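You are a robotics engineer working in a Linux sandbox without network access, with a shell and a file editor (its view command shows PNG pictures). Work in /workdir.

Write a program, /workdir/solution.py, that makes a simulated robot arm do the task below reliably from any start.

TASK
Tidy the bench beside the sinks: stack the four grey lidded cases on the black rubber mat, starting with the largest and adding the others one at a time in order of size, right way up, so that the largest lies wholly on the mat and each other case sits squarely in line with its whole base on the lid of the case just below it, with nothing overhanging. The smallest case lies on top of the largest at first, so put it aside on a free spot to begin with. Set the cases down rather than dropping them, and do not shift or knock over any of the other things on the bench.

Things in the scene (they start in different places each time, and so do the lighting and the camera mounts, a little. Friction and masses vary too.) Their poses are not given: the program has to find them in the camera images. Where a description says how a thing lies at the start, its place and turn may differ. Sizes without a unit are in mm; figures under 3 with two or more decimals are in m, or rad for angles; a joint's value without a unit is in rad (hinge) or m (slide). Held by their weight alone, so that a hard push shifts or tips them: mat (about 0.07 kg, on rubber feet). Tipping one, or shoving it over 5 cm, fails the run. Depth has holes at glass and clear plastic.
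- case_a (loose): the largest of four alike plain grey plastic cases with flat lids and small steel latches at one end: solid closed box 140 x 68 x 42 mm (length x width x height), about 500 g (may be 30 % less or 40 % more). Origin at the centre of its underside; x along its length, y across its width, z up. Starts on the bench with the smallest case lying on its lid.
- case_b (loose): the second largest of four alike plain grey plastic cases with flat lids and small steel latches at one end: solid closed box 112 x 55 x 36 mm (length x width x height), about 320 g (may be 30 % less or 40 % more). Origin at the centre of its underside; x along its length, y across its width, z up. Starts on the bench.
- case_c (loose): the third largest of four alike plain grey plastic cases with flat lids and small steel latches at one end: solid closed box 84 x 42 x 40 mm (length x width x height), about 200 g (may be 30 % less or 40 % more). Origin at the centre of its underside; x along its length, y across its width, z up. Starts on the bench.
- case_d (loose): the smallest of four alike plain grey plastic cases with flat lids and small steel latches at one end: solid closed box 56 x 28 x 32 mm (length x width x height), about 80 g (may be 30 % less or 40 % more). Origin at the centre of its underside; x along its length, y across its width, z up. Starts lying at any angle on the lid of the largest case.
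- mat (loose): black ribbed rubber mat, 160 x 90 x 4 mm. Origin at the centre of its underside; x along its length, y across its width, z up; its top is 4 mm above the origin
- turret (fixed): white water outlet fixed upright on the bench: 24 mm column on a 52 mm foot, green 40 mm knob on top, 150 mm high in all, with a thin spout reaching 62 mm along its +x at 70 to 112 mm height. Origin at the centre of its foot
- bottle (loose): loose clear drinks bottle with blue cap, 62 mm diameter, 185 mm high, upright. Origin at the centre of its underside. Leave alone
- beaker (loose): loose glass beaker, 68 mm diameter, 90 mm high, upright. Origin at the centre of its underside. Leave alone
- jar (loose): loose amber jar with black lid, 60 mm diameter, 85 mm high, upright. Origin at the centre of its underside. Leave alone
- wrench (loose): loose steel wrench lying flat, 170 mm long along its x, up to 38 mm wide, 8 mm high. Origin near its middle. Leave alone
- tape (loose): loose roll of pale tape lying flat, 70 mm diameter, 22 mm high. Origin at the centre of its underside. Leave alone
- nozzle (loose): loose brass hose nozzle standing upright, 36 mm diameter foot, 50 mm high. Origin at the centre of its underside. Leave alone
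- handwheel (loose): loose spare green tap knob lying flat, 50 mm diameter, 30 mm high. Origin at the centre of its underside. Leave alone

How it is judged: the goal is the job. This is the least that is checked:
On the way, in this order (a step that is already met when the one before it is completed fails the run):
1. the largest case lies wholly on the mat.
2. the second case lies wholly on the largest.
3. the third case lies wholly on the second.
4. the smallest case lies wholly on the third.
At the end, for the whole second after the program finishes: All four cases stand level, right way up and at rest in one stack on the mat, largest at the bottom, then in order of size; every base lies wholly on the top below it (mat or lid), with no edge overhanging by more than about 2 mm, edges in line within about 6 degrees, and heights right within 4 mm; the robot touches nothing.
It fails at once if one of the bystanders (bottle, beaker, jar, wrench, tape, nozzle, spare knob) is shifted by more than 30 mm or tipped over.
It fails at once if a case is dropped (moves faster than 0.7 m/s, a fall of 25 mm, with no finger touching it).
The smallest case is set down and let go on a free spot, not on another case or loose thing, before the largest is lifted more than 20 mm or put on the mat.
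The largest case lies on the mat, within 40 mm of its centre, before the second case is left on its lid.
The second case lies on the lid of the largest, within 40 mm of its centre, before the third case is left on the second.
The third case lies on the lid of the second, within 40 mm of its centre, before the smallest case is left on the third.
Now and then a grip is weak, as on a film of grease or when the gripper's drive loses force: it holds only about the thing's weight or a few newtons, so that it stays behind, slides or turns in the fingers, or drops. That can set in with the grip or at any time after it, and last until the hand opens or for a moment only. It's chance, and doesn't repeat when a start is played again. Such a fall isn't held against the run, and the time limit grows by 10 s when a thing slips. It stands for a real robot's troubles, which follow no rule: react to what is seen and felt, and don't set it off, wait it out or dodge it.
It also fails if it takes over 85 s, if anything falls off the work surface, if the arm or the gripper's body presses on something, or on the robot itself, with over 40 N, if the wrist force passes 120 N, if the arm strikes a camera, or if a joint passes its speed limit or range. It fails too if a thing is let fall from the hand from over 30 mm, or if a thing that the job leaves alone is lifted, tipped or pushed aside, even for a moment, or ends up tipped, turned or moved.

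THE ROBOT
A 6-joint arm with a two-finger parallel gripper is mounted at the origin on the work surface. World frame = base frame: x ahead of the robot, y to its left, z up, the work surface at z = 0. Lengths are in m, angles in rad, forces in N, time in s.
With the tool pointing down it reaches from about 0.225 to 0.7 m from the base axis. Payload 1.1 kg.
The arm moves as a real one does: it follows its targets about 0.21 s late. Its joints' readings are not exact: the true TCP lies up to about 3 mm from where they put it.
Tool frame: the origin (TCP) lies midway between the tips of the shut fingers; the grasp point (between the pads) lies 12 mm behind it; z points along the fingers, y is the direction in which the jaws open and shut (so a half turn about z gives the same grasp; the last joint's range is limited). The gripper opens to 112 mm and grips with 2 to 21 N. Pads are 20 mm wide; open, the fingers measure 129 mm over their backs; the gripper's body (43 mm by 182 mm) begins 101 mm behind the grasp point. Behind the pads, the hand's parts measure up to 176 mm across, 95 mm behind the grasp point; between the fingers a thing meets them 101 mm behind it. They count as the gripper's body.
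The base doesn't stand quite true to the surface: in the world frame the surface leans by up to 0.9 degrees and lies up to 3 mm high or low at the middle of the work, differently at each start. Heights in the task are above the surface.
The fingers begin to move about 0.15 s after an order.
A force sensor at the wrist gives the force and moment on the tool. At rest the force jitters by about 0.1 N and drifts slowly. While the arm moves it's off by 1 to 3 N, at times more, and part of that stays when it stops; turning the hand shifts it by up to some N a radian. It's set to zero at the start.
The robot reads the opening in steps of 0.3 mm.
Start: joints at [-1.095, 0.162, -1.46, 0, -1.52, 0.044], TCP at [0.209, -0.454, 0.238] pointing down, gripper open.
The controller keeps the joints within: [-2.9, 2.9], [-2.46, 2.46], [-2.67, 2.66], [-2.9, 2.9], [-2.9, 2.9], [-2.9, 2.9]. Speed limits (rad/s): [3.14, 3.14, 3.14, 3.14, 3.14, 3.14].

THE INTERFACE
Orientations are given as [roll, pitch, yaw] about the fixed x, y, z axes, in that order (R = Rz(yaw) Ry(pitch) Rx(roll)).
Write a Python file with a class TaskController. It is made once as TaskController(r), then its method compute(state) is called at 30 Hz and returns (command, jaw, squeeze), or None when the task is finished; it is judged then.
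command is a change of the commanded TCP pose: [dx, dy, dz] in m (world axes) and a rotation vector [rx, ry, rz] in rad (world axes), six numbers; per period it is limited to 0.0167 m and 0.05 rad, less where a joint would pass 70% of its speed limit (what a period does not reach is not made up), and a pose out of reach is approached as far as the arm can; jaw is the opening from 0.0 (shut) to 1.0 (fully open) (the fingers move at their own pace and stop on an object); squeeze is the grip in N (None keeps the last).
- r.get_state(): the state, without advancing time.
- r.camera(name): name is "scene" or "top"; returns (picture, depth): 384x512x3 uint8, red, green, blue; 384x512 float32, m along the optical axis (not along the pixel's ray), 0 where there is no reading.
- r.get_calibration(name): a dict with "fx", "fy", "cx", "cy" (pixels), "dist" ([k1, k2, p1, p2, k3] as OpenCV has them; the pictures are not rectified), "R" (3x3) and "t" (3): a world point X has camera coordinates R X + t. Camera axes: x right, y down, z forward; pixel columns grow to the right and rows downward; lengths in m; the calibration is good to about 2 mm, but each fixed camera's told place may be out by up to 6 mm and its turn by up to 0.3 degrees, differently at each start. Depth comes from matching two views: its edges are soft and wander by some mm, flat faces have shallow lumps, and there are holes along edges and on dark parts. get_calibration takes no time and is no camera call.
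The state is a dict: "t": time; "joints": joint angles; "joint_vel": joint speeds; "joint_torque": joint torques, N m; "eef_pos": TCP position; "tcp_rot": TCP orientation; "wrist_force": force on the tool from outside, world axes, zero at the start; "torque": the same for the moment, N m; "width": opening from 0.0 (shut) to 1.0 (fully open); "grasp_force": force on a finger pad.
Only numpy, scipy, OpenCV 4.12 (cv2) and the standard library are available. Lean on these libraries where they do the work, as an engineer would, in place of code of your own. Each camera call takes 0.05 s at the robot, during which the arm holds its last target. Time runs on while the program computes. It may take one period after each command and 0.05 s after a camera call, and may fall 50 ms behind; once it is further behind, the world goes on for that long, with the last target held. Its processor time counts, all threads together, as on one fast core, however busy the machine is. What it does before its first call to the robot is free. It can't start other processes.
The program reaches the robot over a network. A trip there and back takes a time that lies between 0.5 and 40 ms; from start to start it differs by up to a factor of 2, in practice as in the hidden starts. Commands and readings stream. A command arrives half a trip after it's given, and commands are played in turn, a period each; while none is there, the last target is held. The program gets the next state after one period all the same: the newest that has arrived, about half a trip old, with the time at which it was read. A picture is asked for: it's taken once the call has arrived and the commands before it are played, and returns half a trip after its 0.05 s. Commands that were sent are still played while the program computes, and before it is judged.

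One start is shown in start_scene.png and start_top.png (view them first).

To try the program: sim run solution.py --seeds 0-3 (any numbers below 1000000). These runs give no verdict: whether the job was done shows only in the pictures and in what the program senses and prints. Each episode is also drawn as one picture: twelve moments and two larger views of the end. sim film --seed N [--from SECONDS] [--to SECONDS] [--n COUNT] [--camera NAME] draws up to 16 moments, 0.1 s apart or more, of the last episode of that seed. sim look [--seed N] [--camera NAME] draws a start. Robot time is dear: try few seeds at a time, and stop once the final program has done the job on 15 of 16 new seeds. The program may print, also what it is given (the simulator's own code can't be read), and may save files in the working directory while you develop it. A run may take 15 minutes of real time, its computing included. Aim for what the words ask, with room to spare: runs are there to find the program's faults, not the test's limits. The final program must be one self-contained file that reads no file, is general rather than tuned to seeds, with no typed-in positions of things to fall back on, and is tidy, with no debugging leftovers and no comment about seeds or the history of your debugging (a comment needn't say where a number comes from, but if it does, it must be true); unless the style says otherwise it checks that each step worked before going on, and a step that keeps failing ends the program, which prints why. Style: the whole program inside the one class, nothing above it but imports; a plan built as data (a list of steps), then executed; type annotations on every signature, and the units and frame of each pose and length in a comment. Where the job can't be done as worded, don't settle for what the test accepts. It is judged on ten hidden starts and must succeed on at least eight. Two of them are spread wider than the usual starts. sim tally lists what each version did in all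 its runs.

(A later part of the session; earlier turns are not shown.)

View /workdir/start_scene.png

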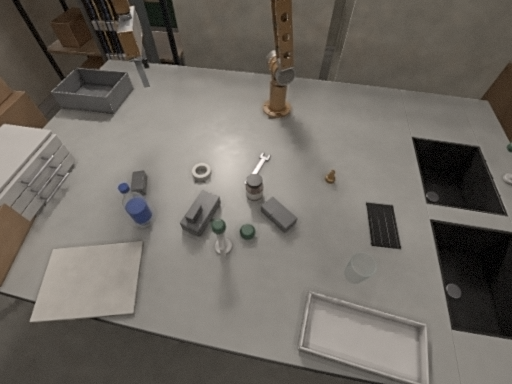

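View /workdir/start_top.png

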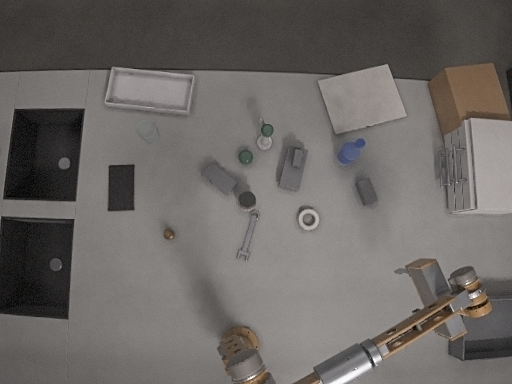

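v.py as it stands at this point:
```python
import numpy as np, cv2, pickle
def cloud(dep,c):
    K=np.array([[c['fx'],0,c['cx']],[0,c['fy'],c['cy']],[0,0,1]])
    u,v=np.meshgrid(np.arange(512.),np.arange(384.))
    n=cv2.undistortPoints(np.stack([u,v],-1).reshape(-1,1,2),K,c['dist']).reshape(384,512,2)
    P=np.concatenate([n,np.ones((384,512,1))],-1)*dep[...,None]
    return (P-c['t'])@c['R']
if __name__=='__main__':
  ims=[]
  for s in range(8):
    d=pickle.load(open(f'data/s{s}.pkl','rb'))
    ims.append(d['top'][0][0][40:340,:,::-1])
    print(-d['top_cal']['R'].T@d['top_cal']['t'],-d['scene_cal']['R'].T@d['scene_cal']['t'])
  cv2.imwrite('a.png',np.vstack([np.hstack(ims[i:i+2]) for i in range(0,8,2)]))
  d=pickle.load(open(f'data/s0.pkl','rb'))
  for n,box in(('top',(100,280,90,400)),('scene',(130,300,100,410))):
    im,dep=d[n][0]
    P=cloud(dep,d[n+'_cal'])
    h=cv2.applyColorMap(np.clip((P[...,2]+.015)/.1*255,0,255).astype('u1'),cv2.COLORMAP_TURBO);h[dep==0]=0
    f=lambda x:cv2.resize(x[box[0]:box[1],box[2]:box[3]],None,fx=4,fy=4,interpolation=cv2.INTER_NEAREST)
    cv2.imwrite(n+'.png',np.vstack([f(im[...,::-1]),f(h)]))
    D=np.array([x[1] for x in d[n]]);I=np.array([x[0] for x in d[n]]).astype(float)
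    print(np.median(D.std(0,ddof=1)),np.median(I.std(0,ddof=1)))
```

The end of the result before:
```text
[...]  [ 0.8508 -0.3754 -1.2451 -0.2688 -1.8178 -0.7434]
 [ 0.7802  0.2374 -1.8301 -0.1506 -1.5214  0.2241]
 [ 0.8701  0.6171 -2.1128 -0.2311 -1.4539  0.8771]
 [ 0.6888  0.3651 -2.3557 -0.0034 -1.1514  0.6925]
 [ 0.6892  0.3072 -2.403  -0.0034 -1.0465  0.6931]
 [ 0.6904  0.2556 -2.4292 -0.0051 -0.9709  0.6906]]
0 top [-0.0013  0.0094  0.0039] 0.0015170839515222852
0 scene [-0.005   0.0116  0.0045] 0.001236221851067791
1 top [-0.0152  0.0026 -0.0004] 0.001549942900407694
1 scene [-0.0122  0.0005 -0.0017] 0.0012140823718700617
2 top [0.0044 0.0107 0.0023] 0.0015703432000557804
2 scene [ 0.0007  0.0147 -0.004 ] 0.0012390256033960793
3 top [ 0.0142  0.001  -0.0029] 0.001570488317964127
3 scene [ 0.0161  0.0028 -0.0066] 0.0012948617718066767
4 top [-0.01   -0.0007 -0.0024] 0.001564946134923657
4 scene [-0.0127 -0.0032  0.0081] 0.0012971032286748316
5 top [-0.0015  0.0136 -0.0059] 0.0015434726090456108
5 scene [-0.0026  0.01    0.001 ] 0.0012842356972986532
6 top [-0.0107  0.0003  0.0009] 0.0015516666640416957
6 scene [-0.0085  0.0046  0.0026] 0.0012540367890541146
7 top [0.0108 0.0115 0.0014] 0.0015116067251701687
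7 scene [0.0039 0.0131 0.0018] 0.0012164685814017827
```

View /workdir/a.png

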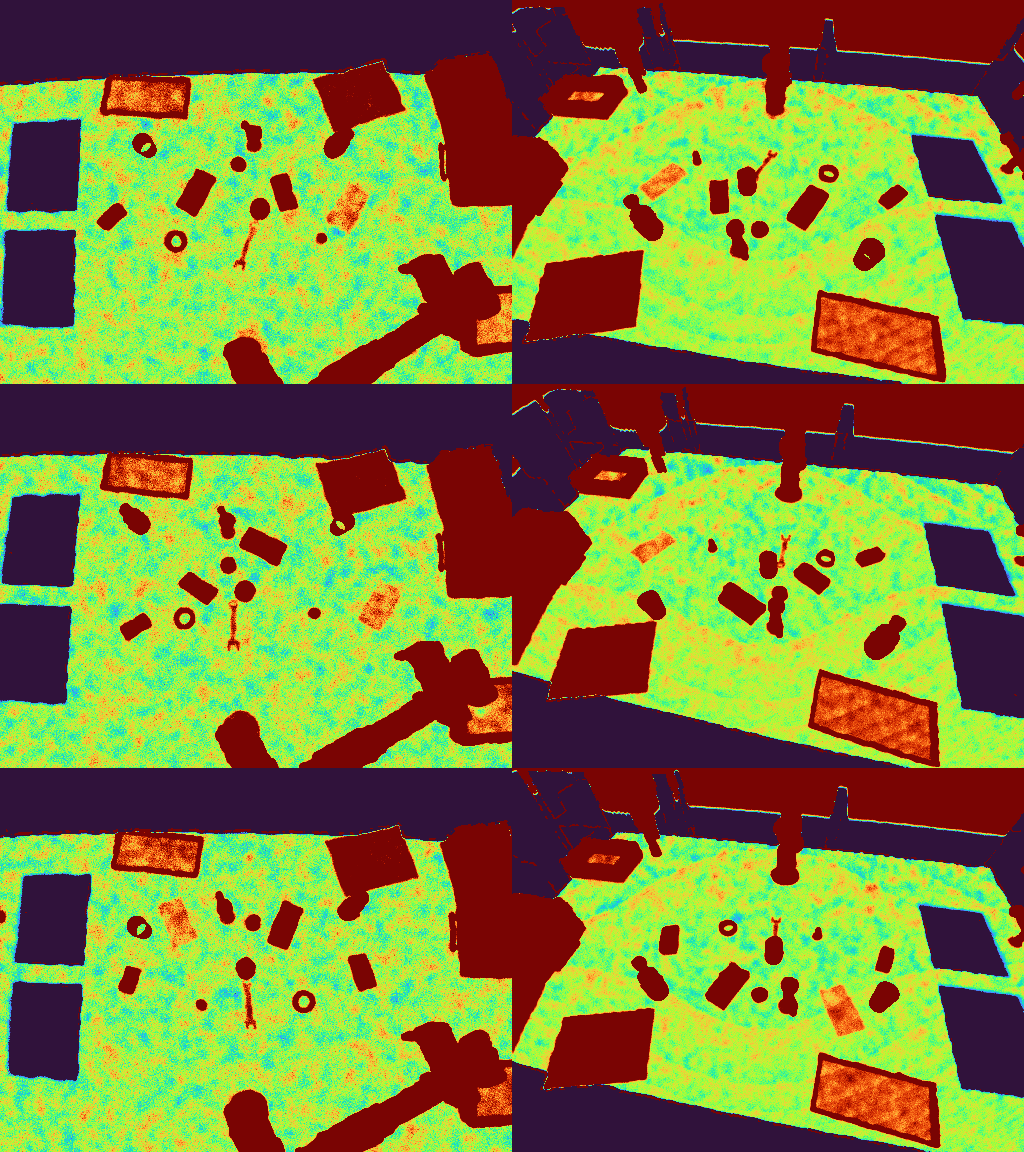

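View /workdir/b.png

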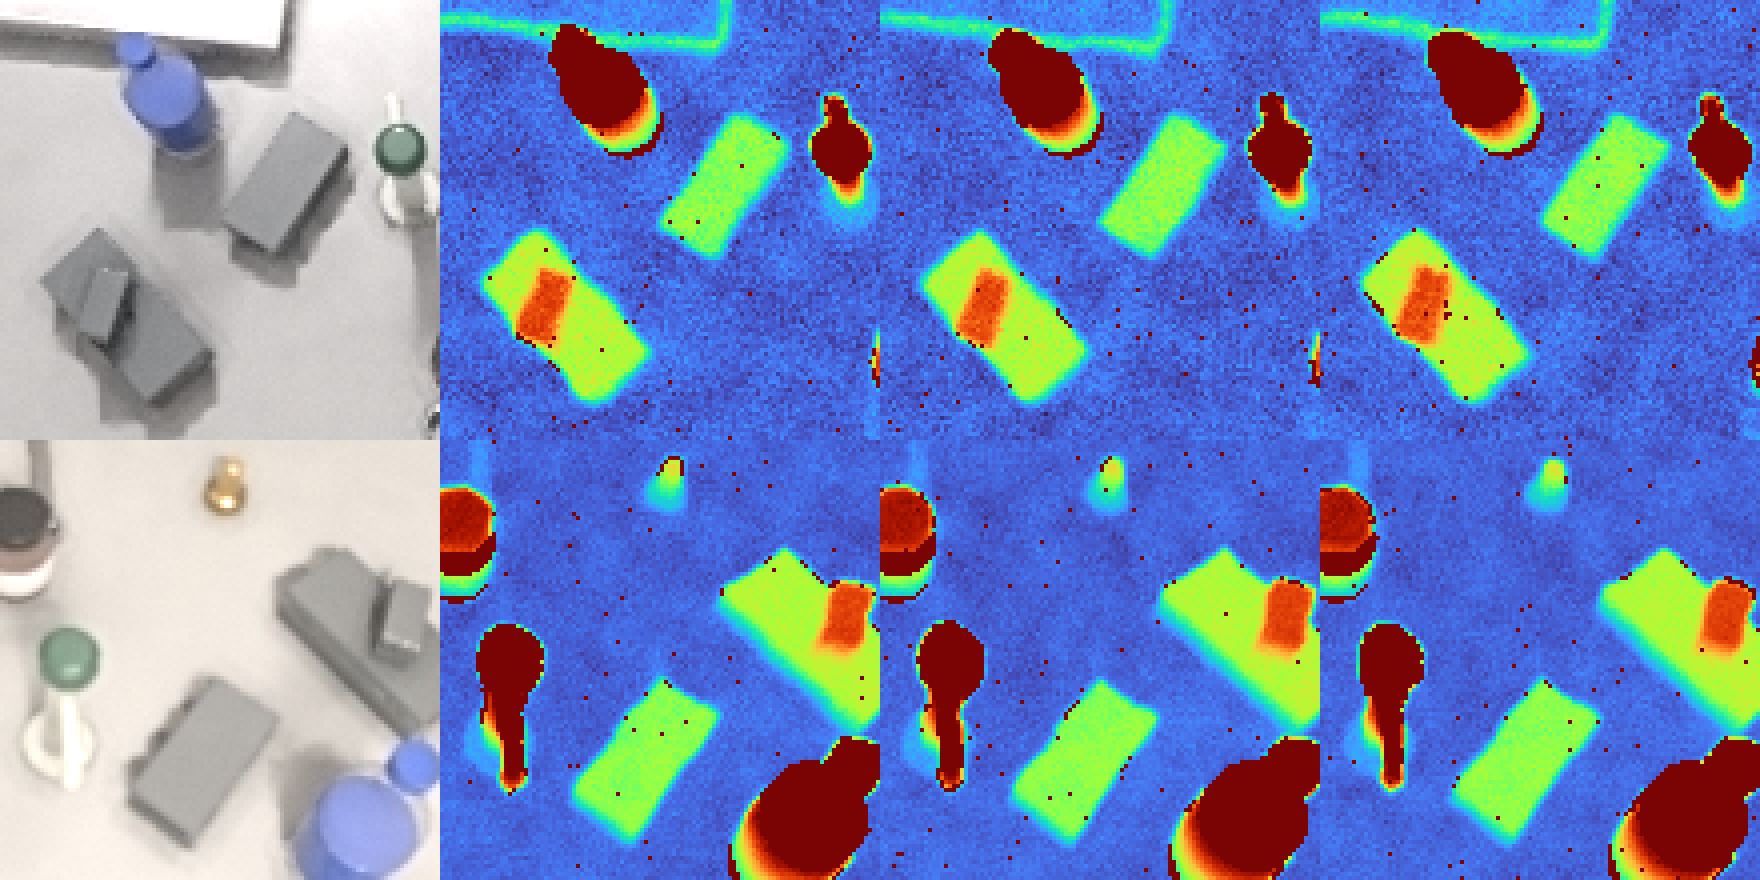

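```bash
cd /workdir; cat > solution.py <<'E'
from __future__ import annotations

import itertools
from typing import Any, Callable, Generator, NamedTuple

import cv2
import numpy as np
from scipy import ndimage
from scipy.optimize import least_squares
from scipy.spatial.distance import cdist
from scipy.spatial.transform import Rotation


class TaskController:
    """Stacks four cases on a rubber mat, largest first.

    Units are m, rad, N and s throughout. Frames:
      world  the robot's base frame, used only to talk to the robot;
      bench  the world frame levelled so that the bench top is z = 0;
      tool   origin at the TCP, z along the fingers, y along the jaws.
    A thing's pose is [x, y, z, yaw] of the centre of its underside (m, rad; bench).
    A hand pose is [x, y, z, yaw, tilt] of the TCP (m, rad; bench); tilt is about the jaw axis.
    Actions are generators that yield one command per period.
    """

    class Step(NamedTuple):
        case: str
        onto: str  # a thing's name, or "bench" for a free spot

    class Grip(NamedTuple):
        pick: np.ndarray  # hand pose (m, rad; bench)
        place: np.ndarray  # hand pose (m, rad; bench)
        opening: float  # m between the pads on the way in

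    class Retry(Exception):
        """This try at a step failed; another may work."""

    class Abort(Exception):
        """The job cannot be finished."""

    class View:
        """A fixed camera and its latest picture."""

        def __init__(self, name: str, cal: dict[str, Any]) -> None:
            self.name = name
            self.K = np.array([[cal["fx"], 0, cal["cx"]], [0, cal["fy"], cal["cy"]], [0, 0, 1]])
            self.dist = np.asarray(cal["dist"], float)
            self.axes = np.asarray(cal["R"]).T  # camera axes (world; bench once levelled)
            self.eye = -self.axes @ cal["t"]  # camera centre (m; the same frame)
            pixels = np.dstack(np.meshgrid(np.arange(512), np.arange(384))).astype(np.float32)
            flat = cv2.undistortPoints(pixels.reshape(-1, 1, 2), self.K, self.dist)
            self.rays = cv2.convertPointsToHomogeneous(flat).reshape(384, 512, 3)
            self.grey = np.zeros((384, 512), np.float32)
            self.depth = np.zeros((384, 512), np.float32)  # m along the optical axis, NaN in holes
            self.height = np.zeros((384, 512), np.float32)  # m above the bench, NaN in holes

        def capture(self, robot: Any, count: int) -> None:
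            """Averages `count` new pictures."""
            pictures, depths = zip(*[robot.camera(self.name) for _ in range(count)])
            self.grey = np.mean([cv2.cvtColor(p, cv2.COLOR_RGB2GRAY) for p in pictures], 0, np.float32)
            readings = np.sum(np.array(depths) > 0, 0, np.float32)
            self.depth = np.sum(depths, 0) / np.where(readings > 0, readings, np.nan)
            self.height = self.points()[..., 2].copy()

        def points(self) -> np.ndarray:
            """The point seen by each pixel (m; bench)."""
            return cv2.transform(self.rays * self.depth[..., None], np.c_[self.axes, self.eye])

        def reframe(self, turn: Rotation, shift: np.ndarray) -> None:
            """Changes to the frame in which a point X lies at turn * X + shift (m)."""
            self.axes = turn.as_matrix() @ self.axes
            self.eye = turn.apply(self.eye) + shift
            self.height = self.points()[..., 2].copy()

        def section(self, image: np.ndarray, pose: Any, shape: tuple[int, int], cell: float,
                    mode: int = cv2.INTER_LINEAR) -> np.ndarray:
            """The image on a level grid [x, y] of `cell` m centred at `pose` (m, rad; bench)."""
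            along = cell * np.array([np.cos(pose[3]), np.sin(pose[3]), 0])
            across = np.array([-along[1], along[0], 0])
            corner = pose[:3] - along * (shape[0] - 1) / 2 - across * (shape[1] - 1) / 2
            to_camera = self.axes.T @ np.c_[across, along, corner - self.eye]
            maps = cv2.initUndistortRectifyMap(self.K, self.dist, np.linalg.inv(to_camera), np.eye(3),
                                               shape[::-1], cv2.CV_32FC1)
            return cv2.remap(image, *maps, mode, borderMode=cv2.BORDER_REPLICATE)

    # Length, width and height (m) of the things in the stack, from the bottom up.
    SIZES = {
        "mat": (0.160, 0.090, 0.004),
        "case_a": (0.140, 0.068, 0.042),
        "case_b": (0.112, 0.055, 0.036),
        "case_c": (0.084, 0.042, 0.040),
        "case_d": (0.056, 0.028, 0.032),
    }
    GLASS_HEIGHT = 0.095  # m above the bench, just over the beaker
    SKYLINE = 0.195  # m above the bench, just over the bottle

    # The obstacle map covers the arm's reach.
    MAP_CENTRE = np.array([0.42, 0.0])  # m; bench
    MAP_SHAPE = (201, 351)  # cells along x and y
    CELL = 0.004  # m

    # The robot.
    PERIOD = 1 / 30  # s
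    STROKE = 0.112  # m, full opening
    PAD_BACK = 0.012  # m from the TCP back to the grasp point
    WRIST_BACK = 0.32  # m from the TCP back to the wrist
    ELBOW_HEIGHT = 0.6  # m above the bench, roughly
    REACH = (0.235, 0.70)  # m from the base axis to the wrist
    TWIST = 2.6  # rad, the range used of the last joint
    SQUEEZE = 21.0  # N

    # Motion.
    SPEED = 0.42  # m/s
    ACCELERATION = 1.3  # m/s^2
    TURN_RATE = 1.35  # rad/s of the hand
    JOINT_RATE = 1.8  # rad/s of the first and last joints
    TOUCH_SPEED = 0.012  # m/s as a case meets its support
    TIP_HEIGHT = 0.010  # m from a case's underside up to the finger tips
    SIDE_MARGIN = 0.028  # m kept beside obstacles while travelling
    TOP_MARGIN = 0.030  # m kept above obstacles while travelling

    # What counts as well placed.
    MIN_INSET = 0.002  # m from every corner of a base to the edge of the top below
    MAX_SKEW = np.radians(4.0)
    TRIES = 4

    def __init__(self, r: Any) -> None:
        self.robot = r
        self.views = [self.View(name, r.get_calibration(name)) for name in ("top", "scene")]
        self.state = r.get_state()
        self.bench_turn = Rotation.identity()  # bench axes in the world frame
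        self.bench_origin = np.zeros(3)  # m; world
        self.hand = np.zeros(5)  # commanded hand pose (m, rad; bench)
        self.opening = self.STROKE  # commanded, m
        self.held: str | None = None
        self.poses: dict[str, np.ndarray] = {}  # things' poses (m, rad; bench)
        self.fixtures = np.zeros(self.MAP_SHAPE, np.float32)  # height of all other things (m; bench)
        self.blank = np.zeros(self.MAP_SHAPE, bool)  # cells that look like bare bench
        # Centre (m; bench) of each cell of the map.
        self.cells = self.MAP_CENTRE + self.CELL * (
            np.moveaxis(np.indices(self.MAP_SHAPE), 0, -1) - np.array(self.MAP_SHAPE) // 2)
        # The arm reckons a point to lie at offset_model(point) @ offset from where the cameras see it.
        self.offset = np.zeros(6)  # m, m/m, m/m for x, then for y; bench
        self.offset_cov = np.diag(np.tile([0.004, 0.006, 0.006], 2) ** 2)
        self.program = self.execute(self.build_plan())

    def compute(self, state: dict[str, Any]) -> tuple[np.ndarray, float, float] | None:
        self.state = state
        command = next(self.program, None)
        return None if command is None else (command, self.opening / self.STROKE, self.SQUEEZE)

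    # ------------------------------------------------------------------ the plan

    def build_plan(self) -> list[Step]:
        names = list(self.SIZES)
        return [self.Step(names[-1], "bench")] + [self.Step(*pair) for pair in zip(names[1:], names)]

    def execute(self, plan: list[Step]) -> Generator[np.ndarray, None, None]:
        try:
            self.survey()
            yield from self.wait(0.1)
            self.hand = self.measured_hand()
            for step, following in zip(plan, plan[1:] + plan[-1:]):
                yield from self.perform(step, following.case)
            print(f"done: the four cases are stacked on the mat after {self.state['t']:.1f} s")
        except self.Abort as reason:
            print(f"stopped: {reason}")

    def perform(self, step: Step, next_case: str) -> Generator[np.ndarray, None, None]:
        """Moves one case and checks the result, trying again from wherever the case ends up."""
        for _ in range(self.TRIES):
            goal = self.free_spot(step.case) if step.onto == "bench" else self.top_of(step.onto)
            grip = self.choose_grip(step.case, goal)
            try:
                yield from self.pick(step.case, grip)
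                yield from self.place(step.case, grip)
                yield from self.look([goal], self.poses[next_case])
                self.confirm(step.case, grip, goal)
            except self.Retry as reason:
                print(f"{self.state['t']:.1f} s: {step.case} {reason}")
                yield from self.recover(step.case)
            fault = self.fault(step)
            if fault is None:
                return
            print(f"{self.state['t']:.1f} s: {step.case} {fault}")
        raise self.Abort(f"after {self.TRIES} tries {step.case} {fault}")

    def confirm(self, case: str, grip: Grip, goal: np.ndarray) -> None:
        """Finds the case just left at `goal` (m, rad; bench) and learns from how far it is off."""
        seen = self.find(case, goal[2], self.views, goal)
        if seen is None:
            raise self.Retry("is not where it was set down")
        # The jaws centre a case across its width, but an error along its length is carried over.
        along = self.heading(grip.place[3])
        carried = np.outer(along, self.heading(grip.pick[3]))
        model = self.offset_model(goal) - carried @ self.offset_model(grip.pick)
        miss = goal[:2] - seen[:2]  # m; bench
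        weight = np.linalg.inv(model @ self.offset_cov @ model.T + 0.0015 ** 2 * np.eye(2))
        if miss @ weight @ miss < 3.5 ** 2:  # anything larger is a slip, not an offset
            gain = self.offset_cov @ model.T @ weight
            self.offset += gain @ miss
            self.offset_cov -= gain @ model @ self.offset_cov
            seen[:2] += 0.6 * (miss - model @ gain @ miss)
        self.poses[case] = seen

    def fault(self, step: Step) -> str | None:
        """What is wrong with the way the step's case lies, if anything."""
        pose = self.poses[step.case]
        if step.onto == "bench":
            below = self.obstacles(step.case)[self.footprint(step.case, 0.01)]
            return None if pose[2] < 0.002 and below.max() < 0.002 else "is not on a free spot"
        top = self.top_of(step.onto)
        if abs(pose[2] - top[2]) > 0.006 or np.linalg.norm(pose[:2] - top[:2]) > 0.04:
            return f"is not on {step.onto}"
        signs = np.array(list(itertools.product((-0.5, 0.5), repeat=2)))
        corners = pose[:2] + self.turned(signs * self.SIZES[step.case][:2], pose[3])  # m; bench
        inset = np.min(np.array(self.SIZES[step.onto][:2]) / 2 - abs(self.turned(corners - top[:2], -top[3])))
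        skew = abs(self.wrapped(pose[3] - top[3], np.pi))
        if inset < self.MIN_INSET or skew > self.MAX_SKEW:
            return f"is not square on {step.onto} (inset {inset * 1e3:.1f} mm, skew {np.degrees(skew):.1f} deg)"
        return None

    # ------------------------------------------------------------------ actions

    def pick(self, case: str, grip: Grip) -> Generator[np.ndarray, None, None]:
        _, width, height = self.SIZES[case]
        target = self.for_arm(grip.pick)
        self.opening = grip.opening
        yield from self.follow(self.route(target))
        yield from self.settle(0.004)
        force = self.state["wrist_force"][2]

        def blocked() -> bool:
            return self.state["wrist_force"][2] - force > 8.0

        yield from self.follow(np.array([self.hand, target]), 0.15, blocked)
        yield from self.settle(0.005, blocked)
        if blocked():
            raise self.Retry("could not be reached: the fingers met something")
        self.opening = 0.0
        yield from self.wait_for_fingers()
        gap = self.state["width"] * self.STROKE  # m
        if abs(gap - width) > 0.006:
            raise self.Retry(f"was not gripped squarely (jaws at {gap * 1e3:.1f} mm)")
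        self.held = case

    def place(self, case: str, grip: Grip) -> Generator[np.ndarray, None, None]:
        target = self.for_arm(grip.place)
        # Lifting the tips past the lid's level shows whether the case comes along.
        yield from self.follow(np.array([self.hand, self.raised(self.hand, self.SIZES[case][2] - 0.005)]))
        yield from self.wait(0.15)
        yield from self.follow(self.route(target))
        yield from self.settle(0.006)
        yield from self.follow(np.array([self.hand, self.raised(target, 0.006)]), 0.12)
        yield from self.settle(0.002)
        yield from self.touch_down(target[2])
        self.poses[case] = self.carried_pose(case, grip)
        yield from self.release(case)

    def touch_down(self, level: float) -> Generator[np.ndarray, None, None]:
        """Lowers the held case until it is borne; `level` is the expected TCP height (m; bench)."""
        forces = []
        for _ in range(4):
            forces.append(self.state["wrist_force"][2])
            yield self.command(self.raised(self.hand, -self.TOUCH_SPEED * self.PERIOD))
        while self.hand[2] > level - 0.009:
            # An early touch is one end of a case that hangs askew: a firmer push lays it flat.
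            early = self.measured_hand()[2] > level + 0.004
            if self.state["wrist_force"][2] - np.mean(forces) > (12.0 if early else 2.5):
                break
            yield self.command(self.raised(self.hand, -self.TOUCH_SPEED * self.PERIOD))
        # The arm lags its target; taking the lead back ends the push.
        yield self.command(self.raised(self.hand, self.measured_hand()[2] - self.hand[2]))

    def release(self, case: str) -> Generator[np.ndarray, None, None]:
        self.held = None
        self.opening = min(max(self.SIZES[case][1], self.state["width"] * self.STROKE) + 0.016, self.STROKE)
        yield from self.wait_for_fingers()

    def look(self, targets: list[np.ndarray], bound_for: np.ndarray) -> Generator[np.ndarray, None, None]:
        """Takes pictures of `targets` on the way to `bound_for` (poses; m, rad; bench)."""
        yield from self.follow(self.route(self.viewpoint(targets, bound_for)))
        yield from self.settle(0.02)
        for view in self.views:
            view.capture(self.robot, 2)

    def recover(self, case: str) -> Generator[np.ndarray, None, None]:
        """Backs the hand away and finds everything again."""
        self.held = None
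        last_seen = np.r_[self.hand[:2], 0.0, self.hand[3]]  # m, rad; bench
        if self.opening == 0.0 and self.state["width"] * self.STROKE > self.SIZES[case][1]:
            yield from self.release(case)
        yield from self.follow(np.array([self.hand, self.raised(self.hand, 0.07)]))
        yield from self.look([last_seen, *self.poses.values()], last_seen)
        for name in sorted(self.SIZES, key=case.__eq__):
            old = self.poses[name]
            pose = None if name == case else self.find(name, old[2], self.views, old)
            self.poses[name] = self.search(name) if pose is None else pose

    # ------------------------------------------------------------------ moving the arm

    def command(self, hand: np.ndarray) -> np.ndarray:
        """The command (m, rad; world) that takes the target to `hand` (m, rad; bench)."""
        shift = self.bench_turn.apply(hand[:3] - self.hand[:3])
        turn = self.bench_turn.apply((self.attitude(hand) * self.attitude(self.hand).inv()).as_rotvec())
        self.hand = hand.copy()
        return np.r_[shift, turn]

    def measured_hand(self) -> np.ndarray:
        """The hand pose by the joints' readings (m, rad; bench)."""
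        position = self.bench_turn.inv().apply(self.state["eef_pos"] - self.bench_origin)
        _, tilt, yaw = (self.bench_turn.inv() * Rotation.from_euler("xyz", self.state["tcp_rot"])).as_euler("xyz")
        return np.r_[position, self.hand[3] + self.wrapped(yaw - self.hand[3], 2 * np.pi), tilt]

    def lost_grip(self) -> bool:
        return self.held is not None and self.state["width"] * self.STROKE < self.SIZES[self.held][1] - 0.006

    def wait(self, seconds: float) -> Generator[np.ndarray, None, None]:
        for _ in range(round(seconds / self.PERIOD)):
            yield np.zeros(6)
            if self.lost_grip():
                raise self.Retry("slipped out of the fingers")

    def wait_for_fingers(self) -> Generator[np.ndarray, None, None]:
        yield from self.wait(0.27)
        for _ in range(20):
            before = self.state["width"]
            yield from self.wait(2 * self.PERIOD)
            gap = self.state["width"] * self.STROKE  # m
            stalled = abs(self.state["width"] - before) < 0.004 and self.state["grasp_force"] > 0.3
            if abs(gap - self.opening) < 0.003 or (stalled and self.opening < gap):
                return

    def settle(self, tolerance: float, stop: Callable[[], bool] | None = None) -> Generator[np.ndarray, None, None]:
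        """Waits until the hand is within `tolerance` (m) of its target."""
        for _ in range(40):
            error = (self.measured_hand() - self.hand) * [1, 1, 1, 0.1, 0.1]  # m, turns taken at 0.1 m
            if np.linalg.norm(error) < tolerance or (stop and stop()):
                return
            yield from self.wait(self.PERIOD)
        # The controller drops what it cannot follow in a period: make that up.
        target, self.hand = self.hand, self.measured_hand()
        yield from self.follow(np.array([self.hand, target]), 0.1, stop)
        yield from self.wait(0.3)

    def follow(self, path: np.ndarray, speed: float = SPEED,
               stop: Callable[[], bool] | None = None) -> Generator[np.ndarray, None, None]:
        """Moves through the hand poses `path` (m, rad; bench) at up to `speed` (m/s)."""
        for hand in self.timed(path, speed):
            yield self.command(hand)
            if self.lost_grip():
                raise self.Retry("slipped out of the fingers")
            if stop and stop():
                return

    def timed(self, path: np.ndarray, speed: float) -> np.ndarray:
        """One hand pose per period along `path` (m, rad; bench), within the motion limits."""
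        scale = np.array([1, 1, 1, 0.15, 0.3])  # m of path per m or rad
        run = np.r_[0, np.cumsum(np.linalg.norm(np.diff(path, axis=0) * scale, axis=1))]
        if run[-1] < 1e-4:
            return path[-1:]
        path = self.resampled(path, run, np.linspace(0, run[-1], max(int(run[-1] / 0.002), 20)))
        padded = np.pad(path, ((16, 16), (0, 0)), "reflect", reflect_type="odd")
        path = ndimage.gaussian_filter1d(padded, 4, axis=0)[16:-16]
        steps = np.linalg.norm(np.diff(path, axis=0) * scale, axis=1) + 1e-9
        run = np.r_[0, np.cumsum(steps)]
        slope = np.gradient(path, run, axis=0)
        swing = np.gradient(np.arctan2(path[:, 1], path[:, 0]), run)
        bend = np.linalg.norm(np.gradient(slope * scale, run, axis=0), axis=1)
        limit = np.max([np.linalg.norm(slope[:, :3], axis=1) / speed,
                        np.linalg.norm(slope[:, 3:], axis=1) / self.TURN_RATE,
                        np.linalg.norm(np.gradient(self.wrist(path), run, axis=0), axis=1) / self.SPEED,
                        abs(swing) / self.JOINT_RATE, abs(swing - slope[:, 3]) / self.JOINT_RATE,
                        np.sqrt(bend / self.ACCELERATION)], axis=0) ** -2.0  # squared speed
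        limit[[0, -1]] = 0
        ramp = 2 * self.ACCELERATION * run
        limit = np.minimum(np.minimum.accumulate(limit - ramp) + ramp,
                           np.minimum.accumulate((limit + ramp)[::-1])[::-1] - ramp)
        pace = np.sqrt(np.maximum(limit, 0))
        times = np.r_[0, np.cumsum(2 * steps / (pace[1:] + pace[:-1]))]
        return self.resampled(path, times, np.linspace(0, times[-1], int(times[-1] / self.PERIOD) + 2)[1:])

    # ------------------------------------------------------------------ choosing grips and routes

    def free_spot(self, case: str) -> np.ndarray:
        """A pose (m, rad; bench) on bare bench, well away from everything and out of the later routes."""
        heights = self.obstacles(case)
        room = ndimage.distance_transform_edt(self.blank & (heights < 0.002)) * self.CELL
        headroom = ndimage.distance_transform_edt(heights < 0.1) * self.CELL
        here, mat = self.poses[case], self.poses["mat"]
        radius = np.linalg.norm(self.cells, axis=2)
        cost = np.linalg.norm(self.cells - here[:2], axis=2) + 1.3 * np.linalg.norm(self.cells - mat[:2], axis=2)
        cost += 20 * np.maximum(0.08 - room, 0) + 20 * np.maximum(0.13 - headroom, 0)
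        cost[(radius < self.REACH[0] + 0.06) | (radius > self.REACH[1] - 0.06)] = np.inf
        spot = self.cells[np.unravel_index(np.argmin(cost), cost.shape)]
        # A quarter turn lets this move reveal the arm's offset from the cameras along both axes.
        return np.r_[spot, 0.0, here[3] + np.pi / 2]

    def choose_grip(self, case: str, goal: np.ndarray) -> Grip:
        """The grip across the case's width with most room here and at `goal` (m, rad; bench)."""
        heights = self.obstacles(case)
        maps = [self.grown(heights, self.CELL * n) for n in range(6)]
        best, best_cost = None, np.inf
        for tilt, gap, lift in itertools.product((0, 0.2, -0.2, 0.4, -0.4, 0.6, -0.6), (0.014, 0.008), (0, 0.007)):
            awkward = 3 * abs(tilt) + 250 * (0.014 - gap) + 150 * lift
            if awkward > best_cost:
                continue
            opening = self.SIZES[case][1] + 2 * gap  # m
            picks = self.stances(self.poses[case], tilt, lift, opening, maps)
            places = self.stances(goal, tilt, lift, self.SIZES[case][1] + 0.016, maps)
            for (pick, pick_cost), (place, place_cost) in itertools.product(picks, places):
                turning = 0.1 * abs(pick[3] - self.hand[3]) + 0.2 * abs(place[3] - pick[3])
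                cost = awkward + pick_cost + place_cost + turning
                if cost < best_cost:
                    best, best_cost = self.Grip(pick, place, opening), cost
        if best is None:
            raise self.Abort(f"there is no room or reach to move {case} without touching something else")
        return best

    def stances(self, pose: np.ndarray, tilt: float, lift: float, opening: float,
                maps: list[np.ndarray]) -> list[tuple[np.ndarray, float]]:
        """Free hand poses around a case at `pose` (m, rad; bench), each with a cost for tightness.

        `lift` (m) raises the grip, `opening` is in m, and `maps` hold the obstacles grown ever wider.
        """
        found = []
        points = self.hand_points(tilt, opening)
        for half_turns in range(-1, 2):
            bearing = np.arctan2(pose[1], pose[0])
            yaw = bearing + self.wrapped(pose[3] - bearing, np.pi) + half_turns * np.pi
            hand = np.r_[pose[:2], pose[2] + self.TIP_HEIGHT + lift + 0.01 * abs(np.sin(tilt)), yaw, tilt]
            hand[:2] += self.attitude(hand).apply([0, 0, self.PAD_BACK])[:2]
            if self.reachable(hand):
                hits = sum(self.floor(heights, points, hand) > hand[2] - 0.005 for heights in maps)
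                if hits < len(maps):
                    found.append((hand, 0.5 * hits ** 2))
        return found

    def viewpoint(self, targets: list[np.ndarray], bound_for: np.ndarray) -> np.ndarray:
        """A hand pose on the way to `bound_for` that hides none of `targets` (all m, rad; bench)."""
        sight = np.vstack([np.linspace(t[:3], view.eye, 30) for t in targets for view in self.views])
        twist = np.arctan2(self.hand[1], self.hand[0]) - self.hand[3]
        spots = [bound_for[:2]] + [radius * self.heading(bearing) for radius in (0.26, 0.35, 0.45)
                                   for bearing in np.linspace(-1.2, 1.2, 17)]
        hands = np.array([[*spot, 0, np.arctan2(spot[1], spot[0]) - twist, 0] for spot in spots])
        aligned = hands[0] + [0, 0, 0, self.wrapped(bound_for[3] - hands[0, 3], np.pi), 0]
        if self.reachable(aligned):
            hands[0] = aligned
        heights = self.grown(self.obstacles(None), self.SIDE_MARGIN)
        floor = self.floor(heights, self.hand_points(0, self.STROKE), hands)
        hands[:, 2] = np.maximum(floor + self.TOP_MARGIN, 0.1)
        costs = []
        for hand, wrist in zip(hands, self.wrist(hands)):
            hand_gap = cdist(np.linspace(hand[:3], wrist, 8), sight).min()  # m
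            arm_gap = cdist(np.linspace(wrist, [0, 0, self.ELBOW_HEIGHT], 12), sight).min()  # m
            detour = np.linalg.norm(hand[:2] - self.hand[:2]) + 1.5 * np.linalg.norm(hand[:2] - bound_for[:2])
            costs.append(detour + 50 * max(0.16 - hand_gap, 0.11 - arm_gap, 0))
        return hands[np.argmin(costs)]

    def route(self, goal: np.ndarray) -> np.ndarray:
        """Hand poses from here to a safe height over `goal` (all m, rad; bench).

        Of a family of curves it takes one that is short and low, and that does not carry a case
        over other things, so that a slip does least harm.
        """
        start = self.hand
        span = np.linalg.norm(goal[:2] - start[:2])  # m
        u = np.linspace(0, 1, 41)[:, None]
        chord = (goal[:2] - start[:2]) / 3
        bows = [np.zeros(2)] + [size * min(span, 0.4) * self.heading(angle) for size, count in ((0.4, 4), (0.9, 6))
                                for angle in np.linspace(-np.pi, np.pi, count, endpoint=False)]
        paths = np.tile(start + (goal - start) * u, (len(bows) ** 2, 1, 1))
        paths[..., :2] += [3 * u * (1 - u) * ((1 - u) * a + u * b) for a, b in itertools.product(bows, repeat=2)]
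        outside = np.sum(~self.reachable(paths), axis=1)
        paths = paths[outside == outside.min()]
        heights = self.grown(self.obstacles(self.held), self.SIDE_MARGIN)
        opening = max(self.opening, self.state["width"] * self.STROKE)  # m
        tilts = np.linspace(start[4], goal[4], 1 + int(abs(goal[4] - start[4]) / 0.15))
        floor = self.floor(heights, np.vstack([self.hand_points(tilt, opening) for tilt in tilts]), paths)
        risk = np.zeros_like(floor)
        if self.held:
            length, width, _ = self.SIZES[self.held]
            drop = self.TIP_HEIGHT + 0.01 * abs(np.sin(goal[4]))  # m from the TCP down to the underside
            base = self.lattice((-length / 2, length / 2, 6), (-width / 2, width / 2, 3), (-drop, -drop, 1))
            floor = np.maximum(floor, self.floor(heights, base, paths))
            risk = 8.0 * (self.floor(self.grown(self.fixtures, 0.016), base, paths) > drop + 0.002) + 20 * floor
        steps = np.linalg.norm(np.gradient(paths[..., :2], axis=1), axis=2)
        best = np.argmin(np.sum(steps * (1 + risk), axis=1) + 2 * floor.max(axis=1))
        path, run = paths[best], np.cumsum(steps[best])
        floor = ndimage.maximum_filter1d(floor[best], 3) + self.TOP_MARGIN
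        floor = np.maximum(floor, min(start[2], goal[2]) if self.held else 0.07)
        floor[[0, -1]] = np.maximum(floor[[0, -1]], [start[2], goal[2]])
        # Parabolic arches over every high point, with the dips between them rounded off.
        arch = (6.0 if self.held else 2.0) * (run[:, None] - run) ** 2
        path[:, 2] = np.min(np.max(floor - arch / 2, axis=1) + arch, axis=1)
        return np.vstack([start, path])

    def hand_points(self, tilt: float, opening: float) -> np.ndarray:
        """Points on the hand relative to the TCP (m; bench axes at zero yaw); `opening` is in m."""
        pad = opening / 2
        parts = [self.lattice((-0.010, 0.010, 2), (-pad, pad, 2), (0, 0, 1)),  # all m; tool
                 self.lattice((-0.010, 0.010, 2), (-pad - 0.009, pad + 0.009, 3), (0, 0, 1)),
                 self.lattice((-0.010, 0.010, 2), (-pad - 0.018, pad + 0.018, 2), (-0.045, -0.045, 1)),
                 self.lattice((-0.022, 0.022, 3), (-0.091, 0.091, 10), (-0.107, -0.107, 1))]
        if abs(tilt) > 0.05:  # the side that the hand leans towards
            side = np.copysign(0.022, tilt)
            parts.append(self.lattice((side, side, 1), (-0.091, 0.091, 10), (-0.2, -0.138, 3)))
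            parts.append(self.lattice((side, side, 1), (-0.02, 0.02, 2), (-0.32, -0.24, 3)))
        return self.attitude(np.r_[0, 0, 0, 0, tilt]).apply(np.vstack(parts))

    def floor(self, heights: np.ndarray, points: np.ndarray, hands: np.ndarray) -> np.ndarray:
        """For each hand pose, the TCP height (m; bench) at which `points` would touch the map."""
        cos, sin = np.cos(hands[..., 3:4]), np.sin(hands[..., 3:4])
        x, y, z = points.T
        corner = self.cells[0, 0] - self.CELL / 2
        rows = ((hands[..., 0:1] - corner[0] + cos * x - sin * y) / self.CELL).astype(int)
        columns = ((hands[..., 1:2] - corner[1] + sin * x + cos * y) / self.CELL).astype(int)
        return np.max(heights.take(np.ravel_multi_index((rows, columns), self.MAP_SHAPE, "clip")) - z, axis=-1)

    def reachable(self, hands: np.ndarray) -> np.ndarray:
        """Whether the arm can take each hand pose (m, rad; bench)."""
        x, y, _ = np.moveaxis(self.wrist(hands), -1, 0)
        radius, twist = np.hypot(x, y), np.arctan2(y, x) - hands[..., 3]
        return (radius > self.REACH[0]) & (radius < self.REACH[1]) & (abs(twist) < self.TWIST)

    def obstacles(self, without: str | None) -> np.ndarray:
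        """Height map (m; bench) of everything but the named case."""
        heights = self.fixtures.copy()
        for name in self.poses.keys() - {without}:
            inside = self.footprint(name, 0.002)
            heights[inside] = np.maximum(heights[inside], self.top_of(name)[2])
        return heights

    def grown(self, heights: np.ndarray, margin: float) -> np.ndarray:
        """The height map with everything widened by `margin` (m)."""
        reach = round(margin / self.CELL)
        disc = np.hypot(*np.ogrid[-reach:reach + 1, -reach:reach + 1]) < reach + 0.5
        return cv2.dilate(heights, disc.astype(np.uint8))

    def footprint(self, name: str, margin: float) -> np.ndarray:
        """The map's cells under a thing or within `margin` (m) of it."""
        pose, (length, width, _) = self.poses[name], self.SIZES[name]
        local = abs(self.turned(self.cells - pose[:2], -pose[3]))
        return (local[..., 0] < length / 2 + margin) & (local[..., 1] < width / 2 + margin)

    # ------------------------------------------------------------------ seeing

    def survey(self) -> None:
        """Finds the bench, the mat, the cases and the obstacles."""
        for view in self.views:
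            view.capture(self.robot, 3)
        self.level_views()
        for name in self.SIZES:
            base = self.SIZES["case_a"][2] if name == "case_d" else 0.0  # m; bench
            area = self.footprint("case_a", 0.0) if name == "case_d" else np.linalg.norm(self.cells, axis=2) < 0.76
            pose, score = self.scan(name, base, self.views, area)
            if score < 0.5:
                raise self.Abort(f"{name} cannot be seen")
            self.poses[name] = pose
        self.align_views()
        for name, rough in self.poses.items():
            pose = self.find(name, rough[2], self.views, rough)
            if pose is None:
                raise self.Abort(f"{name} cannot be made out clearly")
            self.poses[name] = pose
        self.map_fixtures()

    def level_views(self) -> None:
        """Puts each camera in the bench frame, and places that frame in the world."""
        middle = np.r_[self.MAP_CENTRE, 0.0]  # m; world
        turns, levels = [], []
        for view in self.views:
            points = view.points()[::3, ::3].reshape(-1, 3) - middle
            points = points[(abs(points[:, 0]) < 0.3) & (abs(points[:, 1]) < 0.55)]
            design, plane = np.c_[points[:, :2], np.ones(len(points))], np.zeros(3)
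            for band in (0.025, 0.01, 0.005, 0.004):  # m
                near = abs(points[:, 2] - design @ plane) < band
                plane = np.linalg.lstsq(design[near], points[near, 2], rcond=None)[0]
            turns.append(Rotation.from_rotvec([plane[1], -plane[0], 0]))
            levels.append(plane[2])
            view.reframe(turns[-1].inv(), middle - turns[-1].inv().apply(middle + [0, 0, plane[2]]))
        self.bench_turn = Rotation.concatenate(turns).mean()
        level = np.clip(np.mean(levels) / 2, -0.003, 0.003)  # m; world; the bench is within 3 mm of zero
        self.bench_origin = middle + [0, 0, level] - self.bench_turn.apply(middle)

    def align_views(self) -> None:
        """Moves both cameras half way, so that they agree on where things lie."""
        pairs = [[self.find(name, pose[2], [view], pose) for view in self.views] for name, pose in self.poses.items()]
        pairs = np.array([pair for pair in pairs if all(pose is not None for pose in pair)])
        if not len(pairs):
            raise self.Abort("the two cameras see nothing in common")
        first, second = pairs[:, 0, :2] - self.MAP_CENTRE, pairs[:, 1, :2] - self.MAP_CENTRE

        def mismatch(motion: np.ndarray) -> np.ndarray:
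            """Gaps (m) left by the motion [x, y, yaw] (m, rad; bench), and a pull towards no turn."""
            return np.r_[(self.turned(second, motion[2]) + motion[:2] - first).ravel(), 0.15 * motion[2]]

        motion = least_squares(mismatch, np.r_[np.median(first - second, axis=0), 0], loss="cauchy", f_scale=0.0015).x
        middle = np.r_[self.MAP_CENTRE, 0.0]
        for view, share in zip(self.views, (-0.5, 0.5)):
            turn = Rotation.from_rotvec([0, 0, share * motion[2]])
            view.reframe(turn, middle - turn.apply(middle) + share * np.r_[motion[:2], 0])

    def map_fixtures(self) -> None:
        """Maps the things to be left alone: all space that neither camera sees through."""
        hull, solid = np.zeros((2, *self.MAP_SHAPE), np.float32)  # heights (m; bench)
        # A hole blocks the view as a tall thing does.
        images = [cv2.medianBlur(np.nan_to_num(view.height, nan=1.0), 3) for view in self.views]
        for level in np.arange(0.004, self.SKYLINE, 0.005):
            seen = np.min([view.section(image, np.r_[self.MAP_CENTRE, level, 0], self.MAP_SHAPE, self.CELL,
                                        cv2.INTER_NEAREST) for view, image in zip(self.views, images)], axis=0)
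            hull[seen > level] = level + 0.005
            solid[abs(seen - level) < 0.005] = level + 0.005
        # The hull towers over glass; only near something tall and opaque, like a cap, is that real.
        self.fixtures = np.minimum(hull, np.maximum(self.grown(solid, 0.032), self.GLASS_HEIGHT))
        for name in self.poses:
            own = self.footprint(name, 0.010) & (self.fixtures < self.top_of(name)[2] + 0.015)
            self.fixtures[own | self.footprint(name, 0.0) & (self.fixtures < 0.06)] = 0
        labels, _ = ndimage.label(self.fixtures > 0, np.ones((3, 3)))
        self.fixtures[np.bincount(labels.ravel())[labels] < 8] = 0
        # Flat things barely show in depth, but they do in the picture.
        top = self.views[0]
        shade = np.log(top.section(top.grey, np.r_[self.MAP_CENTRE, 0, 0], self.MAP_SHAPE, self.CELL) + 10)
        self.blank = ndimage.gaussian_gradient_magnitude(shade, 1) < 0.04

    def search(self, name: str) -> np.ndarray:
        """The pose (m, rad; bench) of a thing that may lie anywhere, on the bench or on a larger thing."""
        larger = list(self.SIZES)[:list(self.SIZES).index(name)]
        places = [(0.0, self.fixtures < 0.02)] + [(self.top_of(n)[2], self.footprint(n, 0.0)) for n in larger]
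        poses, scores = zip(*[self.scan(name, base, self.views, area) for base, area in places])
        rough = poses[np.argmax(scores)]
        pose = self.find(name, rough[2], self.views, rough)
        if pose is None:
            raise self.Abort(f"{name} is nowhere to be seen lying flat on its base")
        return pose

    def scan(self, name: str, base: float, views: list[View], area: np.ndarray) -> tuple[np.ndarray, float]:
        """Rough pose (m, rad; bench) and score of a thing at height `base` (m) in the map's `area`."""
        return self.match(name, views, np.r_[self.MAP_CENTRE, base, 0], area, self.CELL,
                          np.linspace(0, np.pi, 18, endpoint=False))

    def find(self, name: str, base: float, views: list[View], near: np.ndarray) -> np.ndarray | None:
        """The exact pose of a thing that lies close to the pose `near` (m, rad; bench), if it does."""
        area = np.zeros((121, 91), bool)
        area[48:73, 33:58] = True
        pose, score = self.match(name, views, near, area, 0.002, np.radians(np.arange(-15, 16, 2.5)))
        return self.fit_edges(name, views, pose) if score > 0.65 else None

    def match(self, name: str, views: list[View], frame: np.ndarray, area: np.ndarray, cell: float,
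              turns: np.ndarray) -> tuple[np.ndarray, float]:
        """Matches the outline of a thing's top on a grid of `cell` m around `frame` (m, rad; bench).

        Returns the best pose in `area` among `turns` (rad), and its score, which is 1 at best.
        """
        length, width, _ = self.SIZES[name]
        votes = np.array([self.top_votes(name, view, frame, area.shape, cell) for view in views])
        votes = votes.sum(axis=0) / np.maximum(abs(votes).sum(axis=0), 1)
        reach = int((np.hypot(length, width) / 2 + 0.012) / cell)
        grid = cell * np.moveaxis(np.mgrid[-reach:reach + 1, -reach:reach + 1], 0, -1)
        scores = []
        for turn in turns:
            local = abs(self.turned(grid, -turn))
            beyond = np.maximum(local[..., 0] - length / 2, local[..., 1] - width / 2)  # m outside the outline
            inside = np.clip(0.5 - beyond / cell, 0, 1)
            rim = np.clip(0.5 - (beyond - 0.010) / cell, 0, 1) - inside
            scores.append(cv2.filter2D(votes, -1, (inside / inside.sum() - rim / rim.sum()) / 2)[area])
        scores = np.array(scores)
        turn, spot = np.unravel_index(np.argmax(scores), scores.shape)
        shift = cell * (np.argwhere(area)[spot] - np.array(area.shape) // 2)
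        return frame + np.r_[self.turned(shift, frame[3]), 0, turns[turn]], float(scores.max())

    def top_votes(self, name: str, view: View, frame: np.ndarray, shape: tuple[int, int], cell: float) -> np.ndarray:
        """A grid as in `match`: 1 where the thing's top may be, -1 where not, 0 where hidden."""
        level = frame[2] + self.SIZES[name][2]  # m; bench
        rise = view.height - level
        if name == "mat":
            bench = np.median(view.grey[::4, ::4][abs(view.height[::4, ::4]) < 0.004])
            votes = np.where((view.grey < 0.6 * bench) & ~(rise < -0.015), 1, -1) * ~(rise > 0.015)
        else:
            votes = (rise < 0.012) - 2.0 * (rise < -0.008)
            level -= 0.006  # the band takes in the upper rim of the sides too
        return view.section(votes.astype(np.float32), np.r_[frame[:2], level, frame[3]], shape, cell)

    def fit_edges(self, name: str, views: list[View], pose: np.ndarray) -> np.ndarray:
        """Refines `pose` (m, rad; bench) on the pictures' edges, which are sharper than the depth's."""
        size = np.array(self.SIZES[name])
        cell = 0.001  # m
        shape = (round(size[0] / cell) + 20, round(size[1] / cell) + 20)
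        shifts = np.linspace(-0.006, 0.006, 49)  # m along each of the thing's axes
        turns = np.linspace(-1, 1, 21) * 0.008 / size[0]  # rad
        scores = np.zeros((len(turns), 2, len(shifts)))
        for view in views:
            hidden = cv2.dilate((view.height > pose[2] + size[2] + 0.015).astype(np.float32), np.ones((3, 3)))
            image = cv2.merge([np.log(view.grey + 30), 1 - hidden])
            eye = self.turned(view.eye[:2] - pose[:2], -pose[3])  # m; the thing's axes
            for (index, turn), lid in itertools.product(enumerate(turns), (True, False)):
                patch = view.section(image, pose + [0, 0, lid * size[2], turn], shape, cell, cv2.INTER_CUBIC)
                for axis in (0, 1):
                    shade, shown = np.moveaxis(patch.swapaxes(0, axis)[:, 13:-13], -1, 0)
                    contrast = abs(np.mean(np.gradient(shade, axis=0) * shown, axis=1))
                    strength = np.log1p(ndimage.gaussian_filter1d(contrast, 0.7) / 0.02)
                    places = cell * (np.arange(shape[axis]) - (shape[axis] - 1) / 2)
                    for side in (-1, 1):
                        # A bottom edge counts only under a side that looks wide enough (m).
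                        breadth = size[2] * (side * eye[axis] - size[axis] / 2) / view.eye[2]
                        if lid or breadth > 0.004:
                            scores[index, axis] += np.interp(side * size[axis] / 2 + shifts, places, strength)
        scores -= 0.4 * len(views) * (shifts / shifts[-1]) ** 2
        best = np.argmax(scores.max(axis=2).sum(axis=1) - 0.1 * len(views) * (turns / turns[-1]) ** 2)
        shift = shifts[np.argmax(scores[best], axis=1)]
        return pose + np.r_[self.turned(shift, pose[3] + turns[best]), 0, turns[best]]

    # ------------------------------------------------------------------ geometry

    def top_of(self, name: str) -> np.ndarray:
        """The pose (m, rad; bench) of a case that sits squarely on the named thing."""
        return self.raised(self.poses[name], self.SIZES[name][2])

    def carried_pose(self, case: str, grip: Grip) -> np.ndarray:
        """The pose (m, rad; bench) to which the grip takes the case."""
        pose, turn = self.poses[case], grip.place[3] - grip.pick[3]
        return np.r_[grip.place[:2] + self.turned(pose[:2] - grip.pick[:2], turn),
                     pose[2] + grip.place[2] - grip.pick[2], pose[3] + turn]

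    def offset_model(self, pose: np.ndarray) -> np.ndarray:
        """The matrix that turns `offset` into an x, y shift (m; bench) at `pose`."""
        return np.kron(np.eye(2), np.r_[1, pose[:2] - self.MAP_CENTRE])

    def for_arm(self, hand: np.ndarray) -> np.ndarray:
        """A hand pose as the cameras see it, made one as the arm reckons it (m, rad; bench)."""
        return hand + np.r_[self.offset_model(hand) @ self.offset, 0, 0, 0]

    def wrist(self, hands: np.ndarray) -> np.ndarray:
        """The wrist's position (m; bench) at each hand pose."""
        yaw, tilt = hands[..., 3], hands[..., 4]
        back = np.stack([np.sin(tilt) * np.cos(yaw), np.sin(tilt) * np.sin(yaw), np.cos(tilt)], axis=-1)
        return hands[..., :3] + self.WRIST_BACK * back

    @staticmethod
    def attitude(hand: np.ndarray) -> Rotation:
        """The tool's axes in the bench frame."""
        return Rotation.from_euler("xyz", [np.pi, hand[4], hand[3]])

    @staticmethod
    def raised(pose: np.ndarray, height: float) -> np.ndarray:
        """A pose (bench) `height` m higher."""
        return np.r_[pose[:2], pose[2] + height, pose[3:]]

    @staticmethod
    def heading(angle: float) -> np.ndarray:
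        return np.array([np.cos(angle), np.sin(angle)])

    @staticmethod
    def turned(points: np.ndarray, angle: float) -> np.ndarray:
        return points @ np.array([[np.cos(angle), np.sin(angle)], [-np.sin(angle), np.cos(angle)]])

    @staticmethod
    def wrapped(angle: float, period: float) -> float:
        return (angle + period / 2) % period - period / 2

    @staticmethod
    def lattice(*axes: tuple[float, float, int]) -> np.ndarray:
        """All points of a grid given as (first, last, count) for each axis."""
        return np.array(list(itertools.product(*[np.linspace(*axis) for axis in axes])))

    @staticmethod
    def resampled(rows: np.ndarray, at: np.ndarray, wanted: np.ndarray) -> np.ndarray:
        return np.column_stack([np.interp(wanted, at, column) for column in rows.T])
E
cat > off.py <<'E'
import numpy as np,pickle,cv2,time,sys
from solution import TaskController as T
np.set_printoptions(precision=1,suppress=True,linewidth=200);cv2.setNumThreads(1)
class M:
    def __init__(s,d):s.d=d;s.i=0
    def get_calibration(s,n):return s.d[n+'_cal']
    def get_state(s):return s.d['st']
    def camera(s,n):s.i+=1;return s.d[n][s.i%len(s.d[n])]
def proj(v,P):
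    return cv2.projectPoints((P-v.eye)@v.axes,np.zeros(3),np.zeros(3),v.K,v.dist)[0][:,0]
def crop(c,v,n,p,draw=True,k=4,h=32):
    L,W,H=c.SIZES[n];q=p[:2]+c.turned(np.array([[L,W],[L,-W],[-L,-W],[-L,W]])/2,p[3]);u=proj(v,np.c_[q,np.full(4,p[2]+H)]);m=u.mean(0).round()
    im=cv2.resize(cv2.getRectSubPix(v.grey,(2*h+1,2*h+1),tuple(m)),None,fx=k,fy=k,interpolation=cv2.INTER_CUBIC);im=cv2.cvtColor(np.clip(im*1.6,0,255).astype('u1'),8)
    if draw:
        for x in (u-m+h+.5)*k-.5: cv2.circle(im,tuple(int(a) for a in x.round()),2,(0,0,255),-1)
    return im
if __name__=='__main__':
  maps=[];cr=[]
  for s in sys.argv[1:]:
    c=T(M(pickle.load(open(f'data/s{s}.pkl','rb'))));sc=[];m=c.match
    def mm(*a):
        r=m(*a);sc.append(r);return r
    c.match=mm
    t=time.process_time();c.survey();print(s,'cpu %.2f'%(time.process_time()-t),[round(x[1],2) for x in sc])
    c.hand=c.measured_hand();dp=sc[-5:]
    for (n,p),d in zip(c.poses.items(),dp):
        f=lambda q:None if q is None else ((q-p)*[1e3,1e3,1,57.3])[[0,1,3]]
        print('  ',n,p*[1e3,1e3,1e3,57.3],'depth',f(d[0]),[f(c.find(n,p[2],[v],p)) for v in c.views])
    cr.append(np.vstack([np.hstack([crop(c,v,n,p) for n,p in c.poses.items()]) for v in c.views]))
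    im=cv2.applyColorMap(np.clip(np.sqrt(c.obstacles(None)/.2)*255,0,255).astype('u1'),cv2.COLORMAP_TURBO);im=cv2.resize(im,None,fx=2,fy=2,interpolation=0)
    for st in c.build_plan():
        t=time.process_time()
        goal=c.free_spot(st.case) if st.onto=='bench' else c.top_of(st.onto);g=c.choose_grip(st.case,goal);t1=time.process_time()
        c.hand=g.pick;c.held=st.case;c.opening=0;c.state['width']=c.SIZES[st.case][1]/.112;p=c.timed(c.route(g.place),.42);c.poses[st.case]=goal
        print('     ',st.case,'tilt %.1f gap %.0f T %.1f zmax %.0f zend %.0f cpu %.2f %.2f'%(g.pick[4],(g.opening-c.SIZES[st.case][1])*500,len(p)/30,p[:,2].max()*1e3,(p[-1,2]-g.place[2])*1e3,t1-t,time.process_time()-t1))
        cv2.polylines(im,[((p[:,:2]-c.cells[0,0])/.002)[:,::-1].astype('i4')],False,(255,255,255))
    maps.append(im[::-1,::-1])
  cv2.imwrite('a.png',np.vstack([np.hstack(maps[i:i+2]) for i in range(0,len(maps)-1,2)]));cv2.imwrite('b.png',np.vstack(cr[-3:]))
E
OMP_NUM_THREADS=1 python3 off.py 0 1 2 3 4 5 6 7
```

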